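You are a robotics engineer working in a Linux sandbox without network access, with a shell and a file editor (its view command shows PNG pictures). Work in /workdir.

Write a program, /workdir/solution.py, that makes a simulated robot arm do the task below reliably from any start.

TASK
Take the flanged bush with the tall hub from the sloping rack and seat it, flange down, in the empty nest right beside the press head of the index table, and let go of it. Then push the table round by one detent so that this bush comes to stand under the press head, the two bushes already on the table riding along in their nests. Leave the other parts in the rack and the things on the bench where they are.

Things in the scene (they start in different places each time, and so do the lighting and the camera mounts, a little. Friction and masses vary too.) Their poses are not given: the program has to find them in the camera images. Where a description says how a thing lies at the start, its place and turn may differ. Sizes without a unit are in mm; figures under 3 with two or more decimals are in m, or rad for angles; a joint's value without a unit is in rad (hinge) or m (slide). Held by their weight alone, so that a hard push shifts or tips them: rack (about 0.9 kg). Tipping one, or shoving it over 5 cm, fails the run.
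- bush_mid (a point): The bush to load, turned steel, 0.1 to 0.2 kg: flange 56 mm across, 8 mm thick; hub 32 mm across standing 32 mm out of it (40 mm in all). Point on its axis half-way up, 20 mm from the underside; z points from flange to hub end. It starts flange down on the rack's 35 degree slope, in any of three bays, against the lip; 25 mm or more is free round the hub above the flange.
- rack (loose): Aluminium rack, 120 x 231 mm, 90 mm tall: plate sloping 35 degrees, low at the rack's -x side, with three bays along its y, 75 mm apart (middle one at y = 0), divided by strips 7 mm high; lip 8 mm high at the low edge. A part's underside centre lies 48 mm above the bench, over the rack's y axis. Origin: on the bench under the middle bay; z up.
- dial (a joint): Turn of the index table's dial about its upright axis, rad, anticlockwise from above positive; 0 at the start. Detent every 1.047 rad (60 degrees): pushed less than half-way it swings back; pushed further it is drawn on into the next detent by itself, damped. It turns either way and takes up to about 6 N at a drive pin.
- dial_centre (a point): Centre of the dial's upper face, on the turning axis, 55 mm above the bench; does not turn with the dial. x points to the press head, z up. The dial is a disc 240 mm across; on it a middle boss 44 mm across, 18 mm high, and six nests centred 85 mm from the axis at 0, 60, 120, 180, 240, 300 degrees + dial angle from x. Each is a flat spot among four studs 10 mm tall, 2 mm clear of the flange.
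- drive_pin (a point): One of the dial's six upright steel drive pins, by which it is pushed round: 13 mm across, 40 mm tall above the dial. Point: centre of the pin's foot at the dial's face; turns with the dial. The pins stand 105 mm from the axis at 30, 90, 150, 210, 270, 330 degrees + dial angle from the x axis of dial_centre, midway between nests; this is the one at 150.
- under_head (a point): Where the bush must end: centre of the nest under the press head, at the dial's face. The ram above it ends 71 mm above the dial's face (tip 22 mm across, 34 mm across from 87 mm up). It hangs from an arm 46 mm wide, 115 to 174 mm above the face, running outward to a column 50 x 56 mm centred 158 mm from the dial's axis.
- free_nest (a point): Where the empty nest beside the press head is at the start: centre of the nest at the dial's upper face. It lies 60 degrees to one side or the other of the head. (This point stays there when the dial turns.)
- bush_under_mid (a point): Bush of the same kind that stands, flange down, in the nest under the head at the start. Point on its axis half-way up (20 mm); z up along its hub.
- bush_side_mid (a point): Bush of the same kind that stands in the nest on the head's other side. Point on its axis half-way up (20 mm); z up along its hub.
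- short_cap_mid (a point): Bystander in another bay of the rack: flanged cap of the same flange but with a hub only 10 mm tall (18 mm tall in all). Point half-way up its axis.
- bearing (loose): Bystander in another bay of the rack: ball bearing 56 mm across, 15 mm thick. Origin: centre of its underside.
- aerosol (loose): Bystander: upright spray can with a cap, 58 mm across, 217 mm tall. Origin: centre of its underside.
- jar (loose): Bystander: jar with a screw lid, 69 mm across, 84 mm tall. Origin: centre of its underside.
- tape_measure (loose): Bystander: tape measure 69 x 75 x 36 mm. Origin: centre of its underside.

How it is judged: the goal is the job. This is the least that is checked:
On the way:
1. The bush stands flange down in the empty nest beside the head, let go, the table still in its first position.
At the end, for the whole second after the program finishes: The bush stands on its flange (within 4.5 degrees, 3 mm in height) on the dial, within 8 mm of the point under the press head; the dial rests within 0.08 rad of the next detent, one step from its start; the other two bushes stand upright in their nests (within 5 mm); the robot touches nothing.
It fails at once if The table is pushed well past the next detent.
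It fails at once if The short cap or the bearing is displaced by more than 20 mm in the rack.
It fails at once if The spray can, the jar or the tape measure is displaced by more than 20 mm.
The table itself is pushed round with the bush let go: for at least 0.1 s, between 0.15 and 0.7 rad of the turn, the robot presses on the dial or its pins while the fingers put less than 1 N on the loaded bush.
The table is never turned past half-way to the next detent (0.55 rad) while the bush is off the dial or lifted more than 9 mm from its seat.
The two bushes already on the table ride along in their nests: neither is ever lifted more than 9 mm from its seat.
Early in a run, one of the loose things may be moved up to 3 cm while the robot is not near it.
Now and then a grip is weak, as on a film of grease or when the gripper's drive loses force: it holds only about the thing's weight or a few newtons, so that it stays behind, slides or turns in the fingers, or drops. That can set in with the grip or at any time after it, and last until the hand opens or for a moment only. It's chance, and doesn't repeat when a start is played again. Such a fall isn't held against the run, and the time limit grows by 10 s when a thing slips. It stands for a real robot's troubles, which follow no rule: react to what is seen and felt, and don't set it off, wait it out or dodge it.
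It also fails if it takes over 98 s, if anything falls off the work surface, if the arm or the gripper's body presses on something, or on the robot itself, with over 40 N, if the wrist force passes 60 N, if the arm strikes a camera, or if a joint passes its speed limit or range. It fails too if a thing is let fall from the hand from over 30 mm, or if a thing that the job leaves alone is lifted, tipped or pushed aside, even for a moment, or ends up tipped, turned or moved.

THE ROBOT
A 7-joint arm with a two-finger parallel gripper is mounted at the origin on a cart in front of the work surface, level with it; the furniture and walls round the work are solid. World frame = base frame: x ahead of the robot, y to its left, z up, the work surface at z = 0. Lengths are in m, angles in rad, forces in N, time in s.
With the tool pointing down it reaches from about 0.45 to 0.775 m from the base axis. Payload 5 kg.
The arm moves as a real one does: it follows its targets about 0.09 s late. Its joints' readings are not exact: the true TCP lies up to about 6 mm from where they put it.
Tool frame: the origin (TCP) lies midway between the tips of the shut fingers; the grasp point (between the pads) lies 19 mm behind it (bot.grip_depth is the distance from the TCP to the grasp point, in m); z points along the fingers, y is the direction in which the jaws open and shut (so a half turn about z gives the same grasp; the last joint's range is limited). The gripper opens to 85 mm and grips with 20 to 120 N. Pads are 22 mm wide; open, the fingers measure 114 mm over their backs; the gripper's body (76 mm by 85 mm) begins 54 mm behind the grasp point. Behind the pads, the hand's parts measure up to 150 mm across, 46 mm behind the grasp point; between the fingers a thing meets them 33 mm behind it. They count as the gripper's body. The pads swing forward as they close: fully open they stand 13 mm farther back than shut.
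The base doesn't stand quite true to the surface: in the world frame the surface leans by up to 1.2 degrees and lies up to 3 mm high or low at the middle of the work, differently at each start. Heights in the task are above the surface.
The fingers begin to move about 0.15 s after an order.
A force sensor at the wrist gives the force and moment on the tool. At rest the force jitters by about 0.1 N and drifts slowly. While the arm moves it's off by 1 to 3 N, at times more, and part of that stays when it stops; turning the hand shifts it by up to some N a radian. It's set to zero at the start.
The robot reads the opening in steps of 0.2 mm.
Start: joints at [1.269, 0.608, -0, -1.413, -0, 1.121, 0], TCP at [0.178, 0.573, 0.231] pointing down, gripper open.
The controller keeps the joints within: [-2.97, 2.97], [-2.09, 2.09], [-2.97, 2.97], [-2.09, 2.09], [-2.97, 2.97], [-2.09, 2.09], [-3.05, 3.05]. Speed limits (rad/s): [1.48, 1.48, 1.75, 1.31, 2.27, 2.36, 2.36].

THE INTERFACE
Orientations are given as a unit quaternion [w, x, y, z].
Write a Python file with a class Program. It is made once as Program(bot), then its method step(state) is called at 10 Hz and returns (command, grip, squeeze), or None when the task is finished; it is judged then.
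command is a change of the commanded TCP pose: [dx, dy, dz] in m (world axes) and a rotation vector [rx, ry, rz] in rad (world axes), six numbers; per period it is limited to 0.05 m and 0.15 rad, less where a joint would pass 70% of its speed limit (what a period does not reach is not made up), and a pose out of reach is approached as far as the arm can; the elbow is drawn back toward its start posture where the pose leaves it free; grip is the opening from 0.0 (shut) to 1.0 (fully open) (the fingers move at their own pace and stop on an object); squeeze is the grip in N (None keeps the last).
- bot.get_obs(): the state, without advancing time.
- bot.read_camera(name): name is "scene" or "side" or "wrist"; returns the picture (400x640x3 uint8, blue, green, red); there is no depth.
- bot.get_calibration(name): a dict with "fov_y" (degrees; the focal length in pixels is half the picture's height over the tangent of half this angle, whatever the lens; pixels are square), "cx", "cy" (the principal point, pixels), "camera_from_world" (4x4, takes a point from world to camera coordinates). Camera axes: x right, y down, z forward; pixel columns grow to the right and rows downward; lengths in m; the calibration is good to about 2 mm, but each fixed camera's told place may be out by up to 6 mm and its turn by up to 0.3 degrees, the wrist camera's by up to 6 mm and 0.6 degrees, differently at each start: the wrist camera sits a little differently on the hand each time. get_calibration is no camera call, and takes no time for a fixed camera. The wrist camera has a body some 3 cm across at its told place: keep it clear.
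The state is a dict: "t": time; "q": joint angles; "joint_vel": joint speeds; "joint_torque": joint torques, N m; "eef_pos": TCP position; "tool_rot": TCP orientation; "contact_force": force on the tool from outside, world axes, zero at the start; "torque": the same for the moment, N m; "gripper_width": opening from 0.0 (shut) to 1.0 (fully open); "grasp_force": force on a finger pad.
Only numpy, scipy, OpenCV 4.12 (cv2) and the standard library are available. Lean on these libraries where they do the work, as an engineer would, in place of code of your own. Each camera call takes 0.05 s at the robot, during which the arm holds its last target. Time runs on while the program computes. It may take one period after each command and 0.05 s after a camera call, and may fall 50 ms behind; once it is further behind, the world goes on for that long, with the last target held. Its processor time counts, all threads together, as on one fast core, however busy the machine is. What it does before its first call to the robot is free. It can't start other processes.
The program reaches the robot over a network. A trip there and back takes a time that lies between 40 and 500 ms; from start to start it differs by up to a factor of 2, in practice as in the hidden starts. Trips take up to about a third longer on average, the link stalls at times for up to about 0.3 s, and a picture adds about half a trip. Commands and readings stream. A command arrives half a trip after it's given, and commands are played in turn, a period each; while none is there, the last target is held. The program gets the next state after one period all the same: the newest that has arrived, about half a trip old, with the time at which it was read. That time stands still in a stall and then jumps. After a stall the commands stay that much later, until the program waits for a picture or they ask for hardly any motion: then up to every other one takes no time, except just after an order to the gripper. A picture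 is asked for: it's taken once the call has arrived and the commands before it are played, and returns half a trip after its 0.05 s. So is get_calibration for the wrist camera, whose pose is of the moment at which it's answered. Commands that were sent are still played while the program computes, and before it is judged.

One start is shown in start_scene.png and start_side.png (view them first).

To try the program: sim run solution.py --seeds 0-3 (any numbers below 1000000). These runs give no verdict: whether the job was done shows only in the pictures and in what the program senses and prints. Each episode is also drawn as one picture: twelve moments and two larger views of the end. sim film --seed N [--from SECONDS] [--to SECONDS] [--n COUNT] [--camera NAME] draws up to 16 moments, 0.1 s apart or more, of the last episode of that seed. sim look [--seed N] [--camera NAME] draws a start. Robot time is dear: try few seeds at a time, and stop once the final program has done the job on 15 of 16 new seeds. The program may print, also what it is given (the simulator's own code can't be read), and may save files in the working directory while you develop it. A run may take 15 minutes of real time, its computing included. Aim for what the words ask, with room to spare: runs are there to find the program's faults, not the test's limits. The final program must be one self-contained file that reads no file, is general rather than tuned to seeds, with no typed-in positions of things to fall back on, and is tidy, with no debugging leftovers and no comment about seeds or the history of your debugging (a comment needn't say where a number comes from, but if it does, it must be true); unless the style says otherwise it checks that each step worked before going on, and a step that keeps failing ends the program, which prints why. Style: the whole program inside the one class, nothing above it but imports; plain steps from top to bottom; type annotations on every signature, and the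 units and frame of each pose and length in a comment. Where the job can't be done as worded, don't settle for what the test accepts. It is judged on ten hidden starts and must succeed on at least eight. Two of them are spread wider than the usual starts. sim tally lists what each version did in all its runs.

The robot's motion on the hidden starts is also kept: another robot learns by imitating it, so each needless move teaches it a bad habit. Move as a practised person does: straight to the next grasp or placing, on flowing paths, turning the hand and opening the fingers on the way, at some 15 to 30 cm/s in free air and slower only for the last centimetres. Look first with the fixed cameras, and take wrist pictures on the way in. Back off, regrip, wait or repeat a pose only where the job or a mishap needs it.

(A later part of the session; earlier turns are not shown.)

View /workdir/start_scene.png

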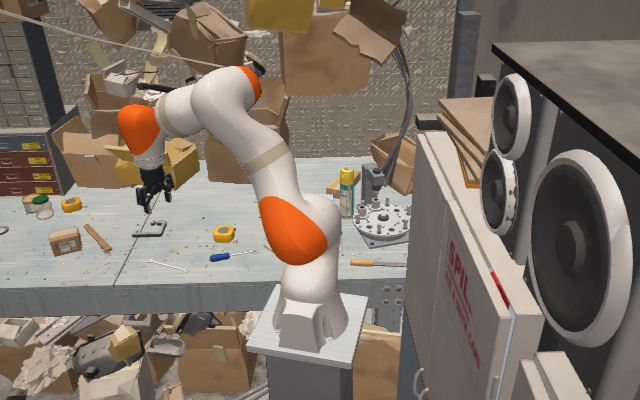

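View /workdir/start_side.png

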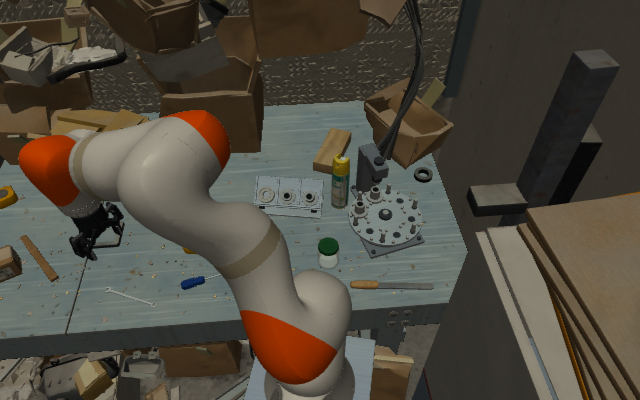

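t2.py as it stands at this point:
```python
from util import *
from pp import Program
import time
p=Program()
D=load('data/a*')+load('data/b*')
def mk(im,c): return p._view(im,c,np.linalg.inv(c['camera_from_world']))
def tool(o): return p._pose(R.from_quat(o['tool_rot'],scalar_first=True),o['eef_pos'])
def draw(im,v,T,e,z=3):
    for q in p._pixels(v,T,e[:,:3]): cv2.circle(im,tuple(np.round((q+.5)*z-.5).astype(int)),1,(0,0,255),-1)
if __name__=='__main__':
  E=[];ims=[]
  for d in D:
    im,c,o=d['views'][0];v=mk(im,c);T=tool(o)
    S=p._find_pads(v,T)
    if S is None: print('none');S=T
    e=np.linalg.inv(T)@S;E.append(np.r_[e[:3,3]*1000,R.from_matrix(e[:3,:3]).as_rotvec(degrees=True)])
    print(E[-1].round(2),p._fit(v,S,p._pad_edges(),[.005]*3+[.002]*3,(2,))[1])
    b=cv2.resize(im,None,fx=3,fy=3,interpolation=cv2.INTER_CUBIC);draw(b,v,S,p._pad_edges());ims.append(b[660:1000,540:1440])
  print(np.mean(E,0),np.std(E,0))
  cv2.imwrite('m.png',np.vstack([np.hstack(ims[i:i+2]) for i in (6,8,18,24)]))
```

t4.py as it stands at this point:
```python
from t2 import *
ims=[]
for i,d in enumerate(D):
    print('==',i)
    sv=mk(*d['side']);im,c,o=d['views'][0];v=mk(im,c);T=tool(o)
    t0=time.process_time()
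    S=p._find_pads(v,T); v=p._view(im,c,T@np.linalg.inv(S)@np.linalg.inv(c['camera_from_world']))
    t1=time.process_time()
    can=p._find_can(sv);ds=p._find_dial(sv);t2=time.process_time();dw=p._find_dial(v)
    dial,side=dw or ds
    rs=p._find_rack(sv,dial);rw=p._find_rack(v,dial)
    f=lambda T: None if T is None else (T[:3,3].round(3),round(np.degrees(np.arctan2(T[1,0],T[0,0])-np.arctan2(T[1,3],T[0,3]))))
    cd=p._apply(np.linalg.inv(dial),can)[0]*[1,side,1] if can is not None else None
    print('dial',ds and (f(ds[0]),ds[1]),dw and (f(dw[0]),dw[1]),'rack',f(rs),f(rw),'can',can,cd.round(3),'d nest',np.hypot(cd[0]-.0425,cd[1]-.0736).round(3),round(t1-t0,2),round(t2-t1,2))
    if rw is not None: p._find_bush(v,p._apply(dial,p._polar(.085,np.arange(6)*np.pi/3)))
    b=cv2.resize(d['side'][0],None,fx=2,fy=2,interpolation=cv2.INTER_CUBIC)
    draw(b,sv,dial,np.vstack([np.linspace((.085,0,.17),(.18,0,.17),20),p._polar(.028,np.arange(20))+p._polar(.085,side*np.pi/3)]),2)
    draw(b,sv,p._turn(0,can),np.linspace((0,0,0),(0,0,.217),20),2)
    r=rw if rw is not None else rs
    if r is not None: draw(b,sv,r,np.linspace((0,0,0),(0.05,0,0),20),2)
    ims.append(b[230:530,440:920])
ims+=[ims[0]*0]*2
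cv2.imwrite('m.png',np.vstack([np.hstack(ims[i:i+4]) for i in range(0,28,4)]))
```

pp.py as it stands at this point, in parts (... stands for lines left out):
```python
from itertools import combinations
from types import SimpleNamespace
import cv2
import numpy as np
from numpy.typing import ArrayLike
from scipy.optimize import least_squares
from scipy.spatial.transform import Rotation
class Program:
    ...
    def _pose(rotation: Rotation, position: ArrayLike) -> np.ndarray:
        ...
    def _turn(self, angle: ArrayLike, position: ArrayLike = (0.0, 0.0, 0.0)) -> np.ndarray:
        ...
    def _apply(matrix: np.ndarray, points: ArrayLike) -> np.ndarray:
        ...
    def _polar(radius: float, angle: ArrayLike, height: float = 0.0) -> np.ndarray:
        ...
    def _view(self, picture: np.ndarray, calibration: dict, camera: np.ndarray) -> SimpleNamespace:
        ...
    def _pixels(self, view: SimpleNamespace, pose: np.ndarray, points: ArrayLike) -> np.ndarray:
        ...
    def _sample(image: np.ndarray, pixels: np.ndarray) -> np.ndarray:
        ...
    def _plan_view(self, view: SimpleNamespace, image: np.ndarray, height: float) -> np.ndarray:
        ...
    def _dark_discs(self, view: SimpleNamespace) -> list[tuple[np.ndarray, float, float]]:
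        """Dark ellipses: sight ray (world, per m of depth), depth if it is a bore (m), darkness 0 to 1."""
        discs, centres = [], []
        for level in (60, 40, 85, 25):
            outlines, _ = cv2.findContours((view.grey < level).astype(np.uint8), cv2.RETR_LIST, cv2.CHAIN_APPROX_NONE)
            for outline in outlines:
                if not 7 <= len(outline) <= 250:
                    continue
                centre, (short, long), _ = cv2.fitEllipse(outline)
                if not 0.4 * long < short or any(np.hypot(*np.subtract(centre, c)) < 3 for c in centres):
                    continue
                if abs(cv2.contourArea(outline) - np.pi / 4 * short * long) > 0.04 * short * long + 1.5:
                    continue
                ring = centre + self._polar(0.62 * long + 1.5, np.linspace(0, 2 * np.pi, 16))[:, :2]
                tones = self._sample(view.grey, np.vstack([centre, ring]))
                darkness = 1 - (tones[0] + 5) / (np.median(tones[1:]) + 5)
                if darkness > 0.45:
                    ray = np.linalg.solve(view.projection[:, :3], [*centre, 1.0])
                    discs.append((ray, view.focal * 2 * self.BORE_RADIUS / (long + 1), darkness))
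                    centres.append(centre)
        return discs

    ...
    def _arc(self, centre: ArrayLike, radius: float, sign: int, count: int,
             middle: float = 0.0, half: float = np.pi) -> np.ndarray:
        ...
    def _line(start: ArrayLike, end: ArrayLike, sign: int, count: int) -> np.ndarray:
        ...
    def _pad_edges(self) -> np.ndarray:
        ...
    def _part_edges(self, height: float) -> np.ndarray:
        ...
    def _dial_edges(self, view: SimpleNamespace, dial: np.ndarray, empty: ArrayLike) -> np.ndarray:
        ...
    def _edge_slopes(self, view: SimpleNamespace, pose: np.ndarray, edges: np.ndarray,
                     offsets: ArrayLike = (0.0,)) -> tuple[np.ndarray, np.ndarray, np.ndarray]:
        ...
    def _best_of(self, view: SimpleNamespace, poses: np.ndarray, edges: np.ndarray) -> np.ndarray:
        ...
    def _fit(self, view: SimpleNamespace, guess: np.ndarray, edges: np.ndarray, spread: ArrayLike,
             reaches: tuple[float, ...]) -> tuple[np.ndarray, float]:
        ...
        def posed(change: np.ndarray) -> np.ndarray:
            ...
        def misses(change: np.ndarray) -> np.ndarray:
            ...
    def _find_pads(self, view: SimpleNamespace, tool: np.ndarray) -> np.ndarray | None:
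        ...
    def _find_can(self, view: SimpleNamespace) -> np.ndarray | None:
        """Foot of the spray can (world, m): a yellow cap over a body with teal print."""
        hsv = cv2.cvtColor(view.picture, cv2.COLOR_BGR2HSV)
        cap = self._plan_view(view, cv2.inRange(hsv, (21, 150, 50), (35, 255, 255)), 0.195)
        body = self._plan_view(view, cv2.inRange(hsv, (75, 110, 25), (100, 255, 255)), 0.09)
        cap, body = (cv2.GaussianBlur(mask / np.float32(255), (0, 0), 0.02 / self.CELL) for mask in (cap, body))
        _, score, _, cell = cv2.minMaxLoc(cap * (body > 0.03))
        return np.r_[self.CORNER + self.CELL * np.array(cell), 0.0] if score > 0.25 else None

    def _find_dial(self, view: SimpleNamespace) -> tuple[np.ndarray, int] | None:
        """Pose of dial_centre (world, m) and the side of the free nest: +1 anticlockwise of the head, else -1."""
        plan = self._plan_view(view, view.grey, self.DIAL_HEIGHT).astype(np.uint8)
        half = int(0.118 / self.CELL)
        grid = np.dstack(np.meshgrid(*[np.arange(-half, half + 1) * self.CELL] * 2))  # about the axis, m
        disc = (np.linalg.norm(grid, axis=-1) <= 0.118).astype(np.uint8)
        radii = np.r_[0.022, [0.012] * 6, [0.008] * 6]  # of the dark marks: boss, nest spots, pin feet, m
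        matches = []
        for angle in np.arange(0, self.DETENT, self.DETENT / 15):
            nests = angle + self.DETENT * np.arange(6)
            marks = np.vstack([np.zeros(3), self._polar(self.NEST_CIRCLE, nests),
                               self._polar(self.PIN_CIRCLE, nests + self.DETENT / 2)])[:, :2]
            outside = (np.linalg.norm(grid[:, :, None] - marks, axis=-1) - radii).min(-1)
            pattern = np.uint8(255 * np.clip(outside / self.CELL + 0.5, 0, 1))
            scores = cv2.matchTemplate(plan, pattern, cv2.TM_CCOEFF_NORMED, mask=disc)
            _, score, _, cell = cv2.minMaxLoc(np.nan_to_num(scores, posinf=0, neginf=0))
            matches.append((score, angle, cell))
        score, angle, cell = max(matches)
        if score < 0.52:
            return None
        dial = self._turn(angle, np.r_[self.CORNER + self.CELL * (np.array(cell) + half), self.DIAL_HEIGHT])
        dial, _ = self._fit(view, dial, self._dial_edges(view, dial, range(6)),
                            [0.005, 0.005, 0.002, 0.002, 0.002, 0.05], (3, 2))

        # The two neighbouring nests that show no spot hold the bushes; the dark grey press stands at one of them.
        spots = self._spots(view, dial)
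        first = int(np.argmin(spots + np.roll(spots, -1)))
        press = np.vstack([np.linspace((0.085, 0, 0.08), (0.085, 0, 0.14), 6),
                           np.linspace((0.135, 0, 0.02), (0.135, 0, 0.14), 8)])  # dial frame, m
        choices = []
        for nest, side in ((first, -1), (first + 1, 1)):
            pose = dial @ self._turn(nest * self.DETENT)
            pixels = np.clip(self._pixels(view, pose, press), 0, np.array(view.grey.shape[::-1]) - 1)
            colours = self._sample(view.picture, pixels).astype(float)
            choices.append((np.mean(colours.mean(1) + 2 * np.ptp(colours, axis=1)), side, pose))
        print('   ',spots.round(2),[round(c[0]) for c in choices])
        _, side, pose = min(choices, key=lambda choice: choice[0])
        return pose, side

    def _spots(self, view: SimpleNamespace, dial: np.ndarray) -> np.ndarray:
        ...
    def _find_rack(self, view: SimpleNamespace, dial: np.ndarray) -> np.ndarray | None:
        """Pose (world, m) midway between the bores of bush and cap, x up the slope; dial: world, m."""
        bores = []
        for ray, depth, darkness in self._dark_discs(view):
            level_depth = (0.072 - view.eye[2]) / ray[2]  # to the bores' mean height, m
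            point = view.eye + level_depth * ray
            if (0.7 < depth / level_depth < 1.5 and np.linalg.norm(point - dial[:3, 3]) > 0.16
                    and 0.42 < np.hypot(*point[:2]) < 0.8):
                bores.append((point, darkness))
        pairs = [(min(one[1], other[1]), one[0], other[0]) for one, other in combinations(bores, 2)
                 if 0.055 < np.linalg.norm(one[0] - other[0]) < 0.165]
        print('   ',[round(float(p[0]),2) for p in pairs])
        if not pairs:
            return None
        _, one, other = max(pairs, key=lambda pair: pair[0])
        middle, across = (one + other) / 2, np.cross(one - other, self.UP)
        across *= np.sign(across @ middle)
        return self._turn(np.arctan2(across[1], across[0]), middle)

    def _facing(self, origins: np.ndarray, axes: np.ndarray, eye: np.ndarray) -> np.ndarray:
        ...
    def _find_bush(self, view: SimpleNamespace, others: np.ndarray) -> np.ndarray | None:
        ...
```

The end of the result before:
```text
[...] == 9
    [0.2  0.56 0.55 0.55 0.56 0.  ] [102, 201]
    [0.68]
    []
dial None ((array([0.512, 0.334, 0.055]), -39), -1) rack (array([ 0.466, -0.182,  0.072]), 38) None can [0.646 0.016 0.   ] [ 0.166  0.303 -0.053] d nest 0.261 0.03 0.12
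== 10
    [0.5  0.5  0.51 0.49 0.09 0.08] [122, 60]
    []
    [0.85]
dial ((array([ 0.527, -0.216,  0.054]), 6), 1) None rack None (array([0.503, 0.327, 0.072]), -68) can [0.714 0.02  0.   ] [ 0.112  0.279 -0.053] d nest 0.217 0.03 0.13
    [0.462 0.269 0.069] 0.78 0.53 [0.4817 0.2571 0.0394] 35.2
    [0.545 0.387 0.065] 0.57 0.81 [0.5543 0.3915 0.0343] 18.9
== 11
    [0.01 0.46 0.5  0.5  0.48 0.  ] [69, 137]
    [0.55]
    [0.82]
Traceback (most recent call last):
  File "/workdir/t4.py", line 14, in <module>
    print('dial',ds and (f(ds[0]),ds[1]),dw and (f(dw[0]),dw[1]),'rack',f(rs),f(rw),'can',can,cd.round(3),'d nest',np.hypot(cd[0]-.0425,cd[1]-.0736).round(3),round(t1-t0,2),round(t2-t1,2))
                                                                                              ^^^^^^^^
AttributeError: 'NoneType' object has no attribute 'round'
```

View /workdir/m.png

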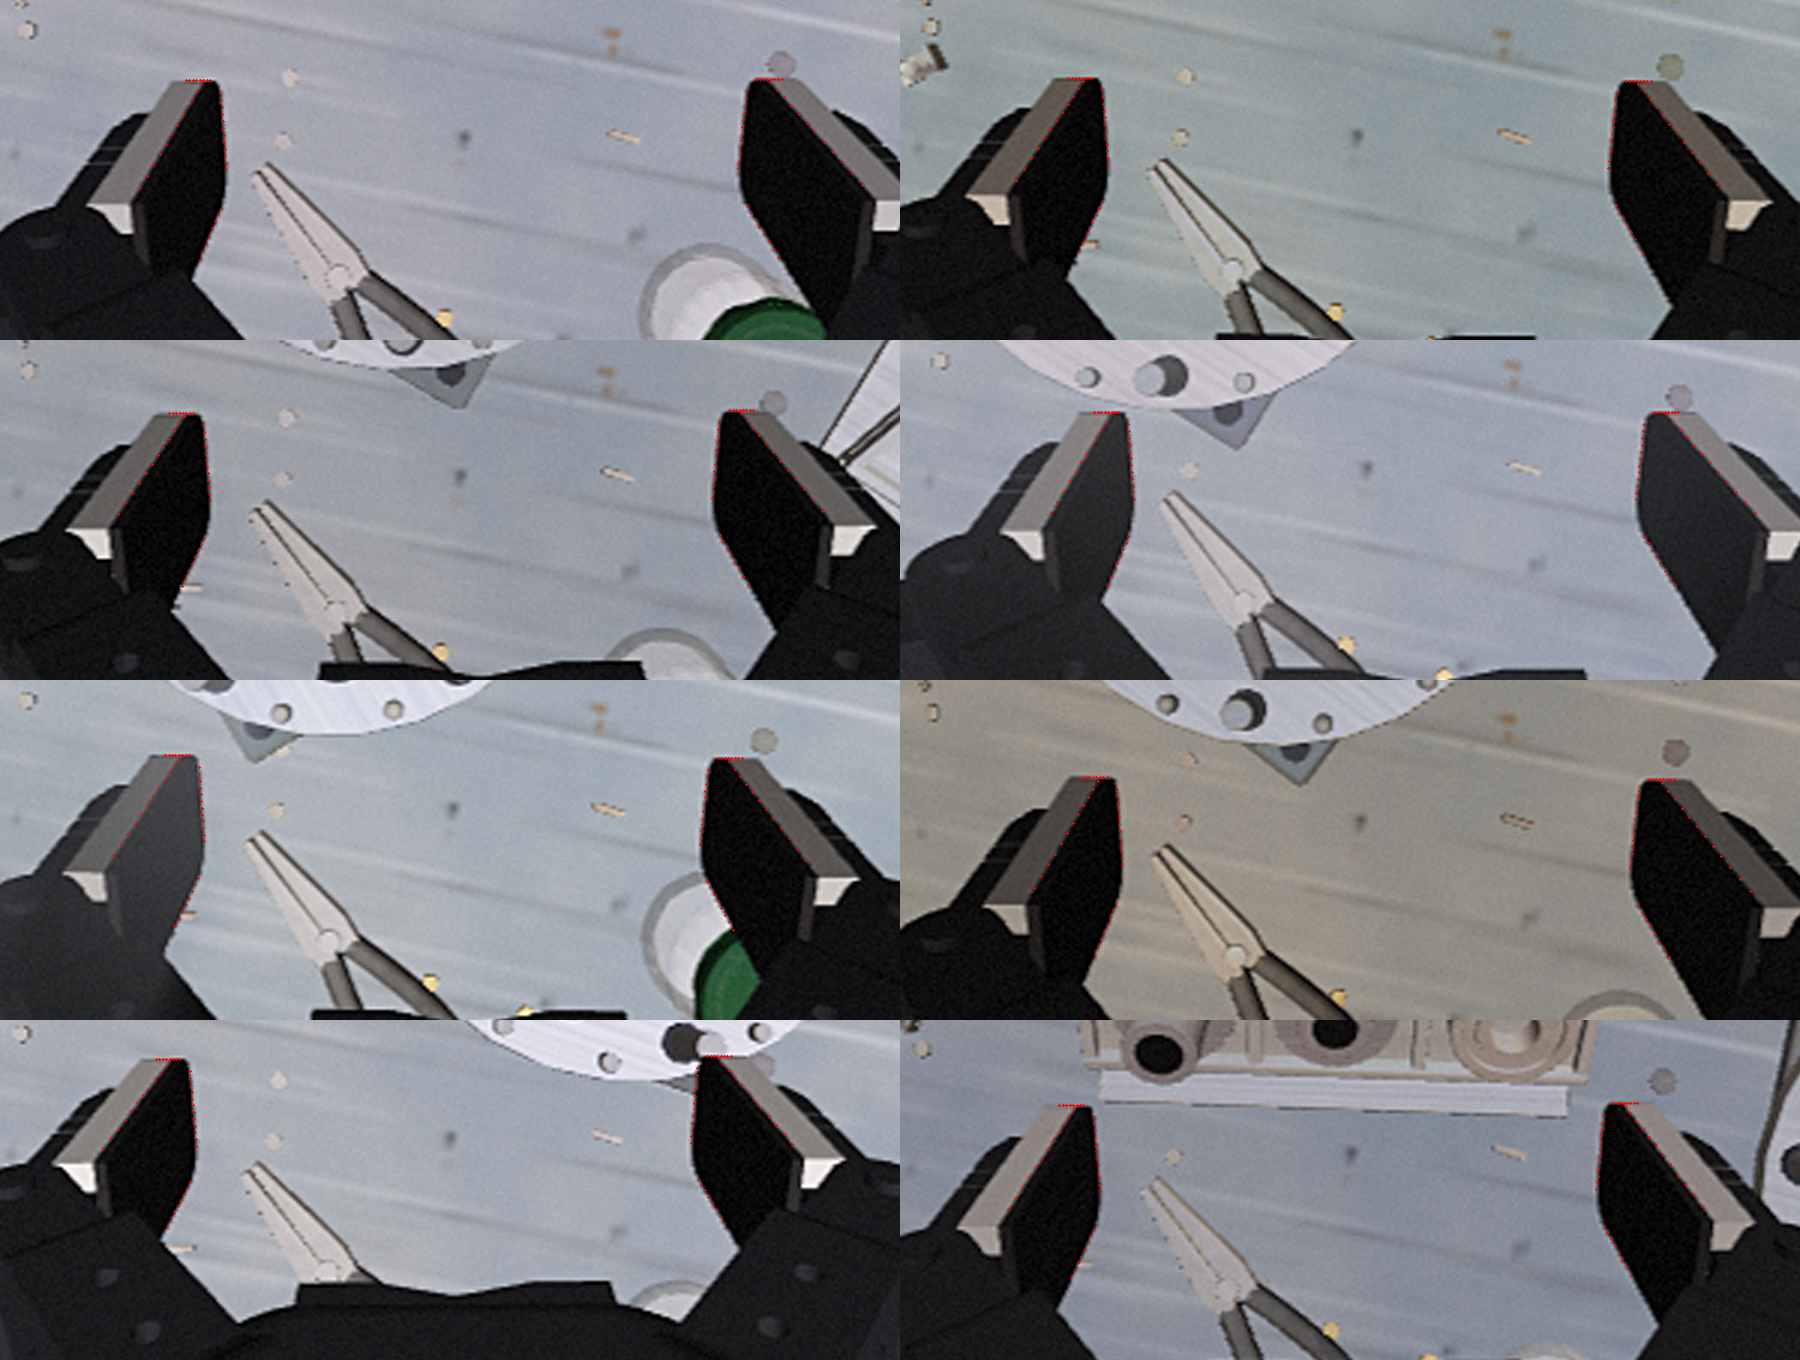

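```bash
cd /workdir; cat > t5.py <<'E'
from t2 import *
ims=[]
for i,d in enumerate(D):
    sv=mk(*d['side'])
    b=cv2.resize(d['side'][0],None,fx=2,fy=2,interpolation=cv2.INTER_CUBIC)
    for ray,depth,dark in p._dark_discs(sv):
        ld=(0.072-sv.eye[2])/ray[2]
        q=(p._pixels(sv,np.eye(4),sv.eye+ray)[0]*2).astype(int)
        cv2.putText(b,f'{dark*100:.0f}/{depth/ld:.1f}',(q[0]-20,q[1]-8),0,.35,(0,0,255))
    ims.append(b[230:530,440:920])
    hsv=cv2.cvtColor(sv.picture,cv2.COLOR_BGR2HSV)
    cap=p._plan_view(sv,cv2.inRange(hsv,(21,150,50),(35,255,255)),.195)
    cap=cv2.GaussianBlur(cap/np.float32(255),(0,0),5);_,s,_,c=cv2.minMaxLoc(cap)
    body=[cv2.GaussianBlur(p._plan_view(sv,cv2.inRange(hsv,(75,m,25),(100,255,255)),.09)/np.float32(255),(0,0),5)[c[1],c[0]].round(2) for m in (70,90,110)]
    w=cv2.cvtColor(d['views'][0][0],cv2.COLOR_BGR2HSV)
    print(i,round(s,2),p.CORNER+.004*np.array(c),np.array(body))
ims+=[ims[0]*0]*2
cv2.imwrite('m.png',np.vstack([np.hstack(ims[i:i+4]) for i in range(0,28,4)]))
E
python3 t5.py
```

View /workdir/m.png

```text
0 0.73 [0.714 0.172] [0.08 0.06 0.02]
1 0.65 [ 0.674 -0.08 ] [0.16 0.13 0.1 ]
2 0.76 [0.678 0.06 ] [0.24 0.21 0.19]
3 0.74 [0.698 0.096] [0.13 0.06 0.03]
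4 0.74 [0.642 0.072] [0.14 0.12 0.12]
5 0.72 [ 0.662 -0.044] [0.2  0.15 0.1 ]
6 0.75 [0.694 0.036] [0.2  0.18 0.17]
7 0.67 [0.666 0.016] [0.1  0.07 0.01]
8 0.6 [0.654 0.076] [0.21 0.16 0.07]
9 0.6 [0.638 0.016] [0.13 0.08 0.02]
10 0.72 [0.714 0.02 ] [0.16 0.13 0.07]
11 0.71 [0.638 0.08 ] [0.12 0.04 0.  ]
12 0.66 [0.67  0.016] [0.18 0.16 0.14]
13 0.66 [0.634 0.052] [0.22 0.16 0.11]
14 0.7 [0.626 0.04 ] [0.16 0.15 0.12]
15 0.72 [0.642 0.048] [0.19 0.12 0.11]
16 0.7 [0.658 0.084] [0.18 0.16 0.14]
17 0.77 [0.65  0.032] [0.09 0.08 0.04]
18 0.72 [0.654 0.052] [0.17 0.15 0.11]
19 0.69 [0.666 0.088] [0.14 0.13 0.12]
20 0.77 [0.662 0.028] [0.25 0.22 0.16]
21 0.75 [0.654 0.032] [0.23 0.17 0.13]
22 0.75 [0.678 0.04 ] [0.05 0.05 0.01]
23 0.58 [0.682 0.116] [0.19 0.13 0.02]
24 0.68 [0.662 0.028] [0.16 0.15 0.15]
25 0.58 [0.654 0.088] [0.2  0.11 0.08]
```

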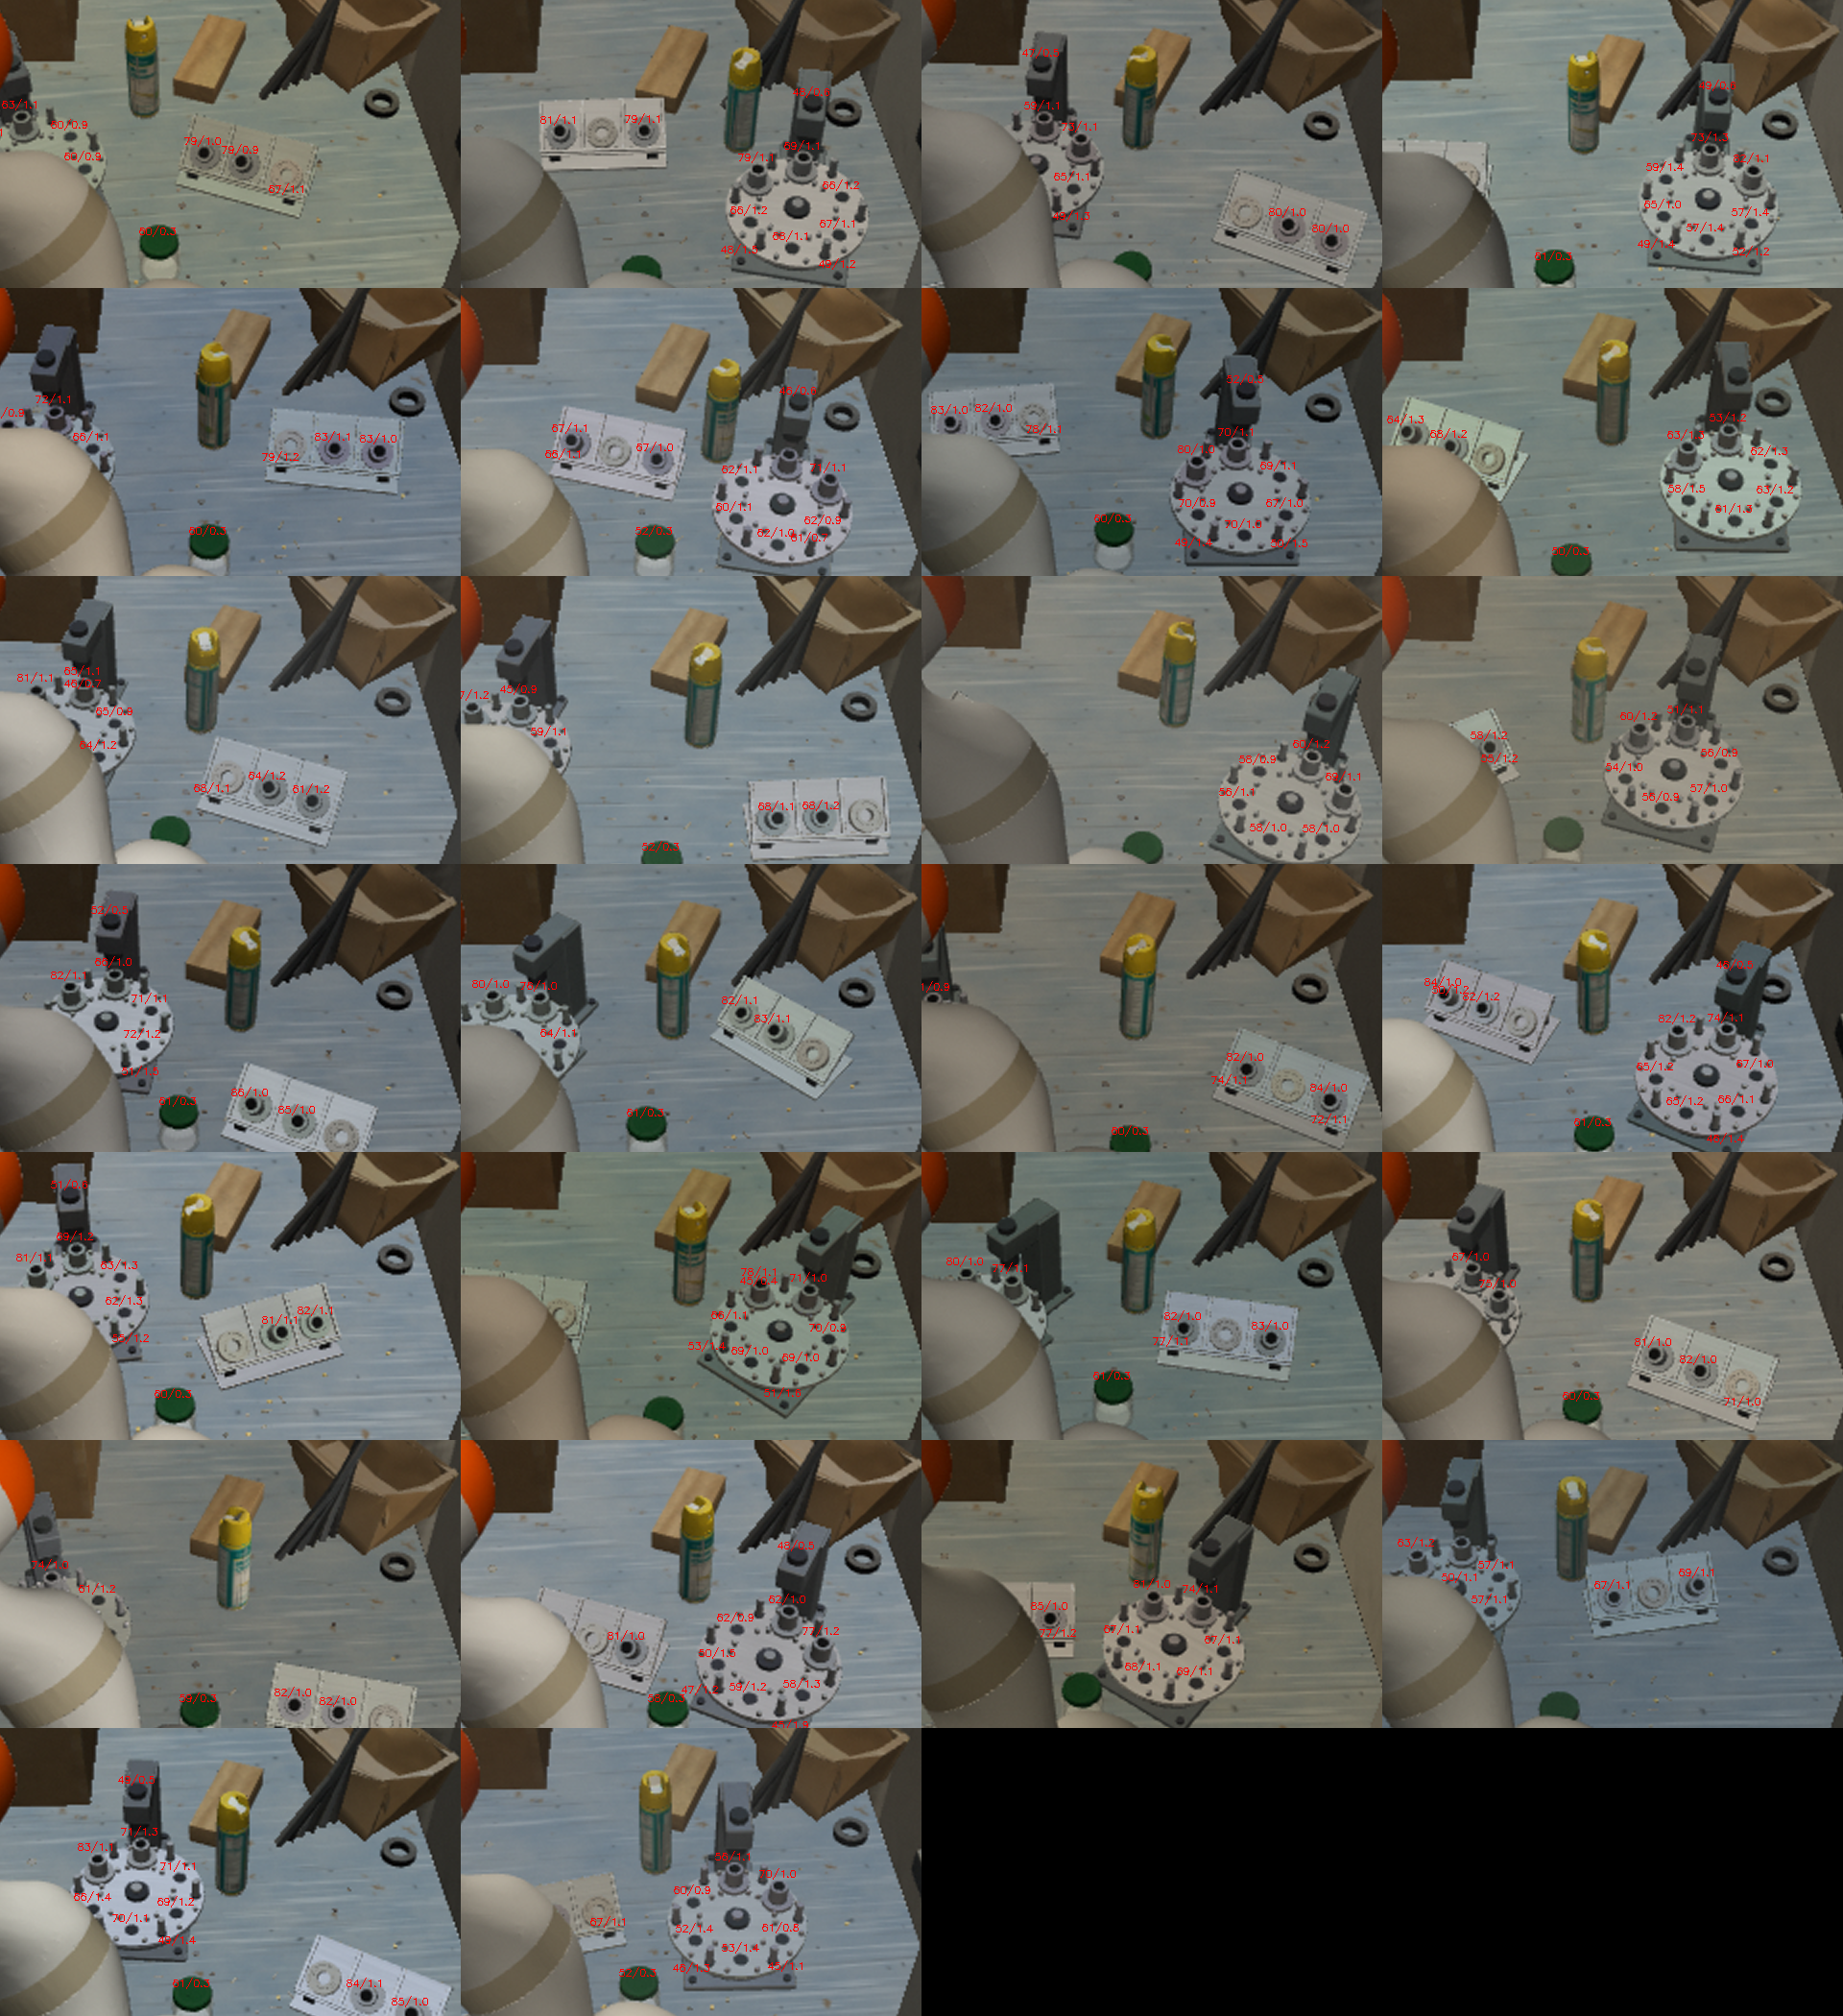

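```bash
cd /workdir; python3 - <<'E'
s=open('percep.txt').read()
import re
s=re.sub(r"\n *print\(.*","",s)
s=s.replace("(75, 110, 25)","(75, 70, 25)").replace("body > 0.03","body > 0.01")
s=s.replace("if darkness > 0.45:","if darkness > 0.5:")
s=s.replace("/ (long + 1), darkness))","/ (long + 1), darkness * (short / long) ** 0.5))")
s=s.replace("depth if it is a bore (m), darkness 0 to 1.","depth if it is a bore (m), how dark and round.")
s=s.replace("dial[:3, 3]) > 0.16","dial[:3, 3]) > 0.17").replace("0.42 < np.hypot","0.38 < np.hypot")
s=s.replace('''    def _find_dial(''','''    def _track_can(self, view: SimpleNamespace) -> None:
        """Follow the spray can in a wrist picture that shows it, in case it has been moved."""
        foot = self._facing(self.can, self.UP, view.eye)
        flank = np.arccos(min(1.0, 0.028 / np.linalg.norm((view.eye - self.can)[:2])))  # rad
        edges = np.vstack([self._arc((0, 0, 0.003), 0.028, 1, 12, 0.0, 1.2)] + [
            self._line(self._polar(0.028, side * flank, 0.01), self._polar(0.028, side * flank, 0.13), side, 16)
            for side in (1, -1)])
        shifts = np.mgrid[-40:41:2, -40:41:2, 0:1].reshape(3, -1).T / 1000  # m
        guess = self._best_of(view, foot @ self._turn(np.zeros(len(shifts)), shifts), edges)
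        foot, share = self._fit(view, guess, edges, [0.005, 0.005, 0.001, 0.005, 0.005, 0.001], (4, 3))
        self.dbg=(foot,edges,share)
        if share > 0.55:
            self.can = foot[:3, 3] * [1, 1, 0]

    def _find_dial(''')
open('percep.txt','w').write(s)
E
cat head.txt percep.txt > pp.py
cat > t4.py <<'E'
from t2 import *
ims=[];L=[]
for i,d in enumerate(D):
    sv=mk(*d['side']);im,c,o=d['views'][0];v=mk(im,c);T=tool(o)
    S=p._find_pads(v,T); v=p._view(im,c,T@np.linalg.inv(S)@np.linalg.inv(c['camera_from_world']))
    can=p._find_can(sv);ds=p._find_dial(sv);t2=time.process_time();dw=p._find_dial(v)
    dial,side=dw or ds
    rs=p._find_rack(sv,dial);rw=p._find_rack(v,dial)
    f=lambda T: None if T is None else (T[:2,3].round(3),round(np.degrees(np.arctan2(T[1,0],T[0,0])-np.arctan2(T[1,3],T[0,3]))))
    p.can=can;t0=time.process_time();p._track_can(v);t0=time.process_time()-t0
    cd=p._apply(np.linalg.inv(dial),can)[0]*[1,side,1] if can is not None else None
    print(i,'dial',ds and (f(ds[0]),ds[1]),dw and (f(dw[0]),dw[1]),'rack',f(rs),f(rw),'can',((p.dbg[0][:3,3]-can)*1e3).round(),round(p.dbg[2],2),cd[:2].round(3),round(t0,2))
    b=cv2.resize(im,None,fx=2,fy=2,interpolation=cv2.INTER_CUBIC)
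    draw(b,v,p.dbg[0],p.dbg[1],2)
    ims.append(b[20:400,900:])
    L.append((dial,side,rw if rw is not None else rs,p.can))
pickle.dump(L,open('layouts.pkl','wb'))
cv2.imwrite('m.png',np.vstack([np.hstack(ims[i:i+5]) for i in range(6,26,5)]))
E
python3 t4.py
```

View /workdir/m.png

```text
0 dial None ((array([0.516, 0.325]), -1), -1) rack (array([0.572, 0.001]), -8) (array([0.571, 0.002]), -16) can [20.  6.  1.] 0.55 [0.09  0.234] 0.03
1 dial ((array([ 0.516, -0.189]), 19), -1) None rack (array([0.624, 0.169]), -6) (array([0.634, 0.161]), 1) can [35. -2.  1.] 0.34 [ 0.155 -0.112] 0.03
2 dial None ((array([0.536, 0.216]), -17), 1) rack (array([ 0.491, -0.267]), 15) None can [13. 16. 27.] 0.77 [ 0.127 -0.169] 0.03
3 dial ((array([ 0.569, -0.142]), 18), 1) None rack None (array([0.51 , 0.388]), -19) can [ 3.  3. 21.] 0.77 [0.147 0.227] 0.03
4 dial None ((array([0.498, 0.338]), -31), -1) rack (array([ 0.613, -0.183]), 22) None can [13.  7. 16.] 0.89 [0.13  0.274] 0.03
5 dial ((array([ 0.533, -0.175]), 19), 1) None rack (array([0.581, 0.132]), -18) (array([0.583, 0.129]), -13) can [10. 11. 19.] 0.48 [0.132 0.129] 0.03
6 dial ((array([ 0.535, -0.138]), 27), -1) None rack (array([0.592, 0.36 ]), -16) (array([0.582, 0.352]), -9) can [-3.  1. 14.] 0.93 [ 0.192 -0.137] 0.03
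7 dial ((array([ 0.566, -0.203]), 28), -1) None rack (array([0.562, 0.329]), -44) (array([0.564, 0.332]), -38) can [14. 11. 16.] 0.91 [ 0.13  -0.203] 0.03
8 dial None ((array([0.554, 0.288]), -32), -1) rack (array([ 0.483, -0.109]), 3) None can [20. -1. 18.] 0.84 [0.115 0.205] 0.03
9 dial None ((array([0.512, 0.334]), -39), -1) rack (array([ 0.466, -0.182]), 38) None can [25.  1. 18.] 0.91 [0.158 0.304] 0.03
10 dial ((array([ 0.527, -0.216]), 6), 1) None rack None (array([0.503, 0.327]), -68) can [  6. -11.   8.] 0.89 [0.112 0.279] 0.03
11 dial ((array([ 0.549, -0.086]), 4), -1) None rack (array([0.492, 0.214]), -79) (array([0.467, 0.274]), 15) can [10. -7. 10.] 0.95 [ 0.074 -0.172] 0.03
12 dial ((array([0.589, 0.243]), -18), -1) ((array([0.587, 0.232]), -18), -1) rack (array([ 0.44 , -0.084]), -2) None can [14. -4. 19.] 0.98 [0.07 0.22] 0.03
13 dial None ((array([0.535, 0.318]), -54), -1) rack (array([ 0.639, -0.099]), -18) None can [25.  9. 21.] 0.91 [0.196 0.206] 0.03
14 dial None ((array([0.48 , 0.357]), -19), -1) rack (array([ 0.52 , -0.235]), 11) None can [15.  3. 21.] 0.93 [0.045 0.346] 0.03
15 dial ((array([ 0.542, -0.162]), -1), -1) None rack (array([0.618, 0.286]), -42) (array([0.625, 0.28 ]), -36) can [21.  6. 12.] 0.98 [ 0.033 -0.23 ] 0.03
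16 dial None ((array([0.551, 0.267]), -6), -1) rack (array([ 0.568, -0.117]), 44) (array([ 0.553, -0.124]), 63) can [ 1.  3. 21.] 0.93 [0.04  0.208] 0.03
17 dial ((array([ 0.568, -0.141]), -13), -1) None rack None (array([0.51 , 0.358]), -40) can [12. 12. 18.] 0.95 [-0.006 -0.19 ] 0.03
18 dial None ((array([0.531, 0.311]), -62), -1) rack (array([ 0.574, -0.115]), 14) None can [16.  6. 19.] 0.91 [0.241 0.155] 0.03
19 dial None ((array([0.538, 0.295]), -40), 1) rack (array([ 0.489, -0.103]), -3) None can [13. -5. 23.] 0.84 [ 0.166 -0.179] 0.03
20 dial None ((array([0.506, 0.303]), -3), -1) rack (array([ 0.409, -0.155]), 21) None can [ 28. -15. -28.] 0.91 [0.011 0.315] 0.03
21 dial ((array([ 0.498, -0.12 ]), -1), 1) None rack None None can [18.  1. 15.] 0.89 [0.113 0.187] 0.03
22 dial ((array([ 0.498, -0.046]), -19), -1) None rack (array([0.466, 0.154]), -80) (array([0.488, 0.237]), -10) can [24. -6. 12.] 0.93 [ 0.127 -0.153] 0.03
23 dial None ((array([0.568, 0.298]), -22), -1) rack (array([ 0.625, -0.053]), 29) None can [21.  1. 17.] 0.82 [0.097 0.192] 0.03
24 dial ((array([0.588, 0.185]), -10), -1) ((array([0.583, 0.183]), -11), -1) rack (array([ 0.406, -0.266]), 15) None can [11.  8. 20.] 0.89 [0.061 0.164] 0.03
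25 dial ((array([ 0.523, -0.08 ]), 20), 1) None rack None (array([0.443, 0.255]), 4) can [18. -1. 12.] 0.86 [0.161 0.139] 0.03
```

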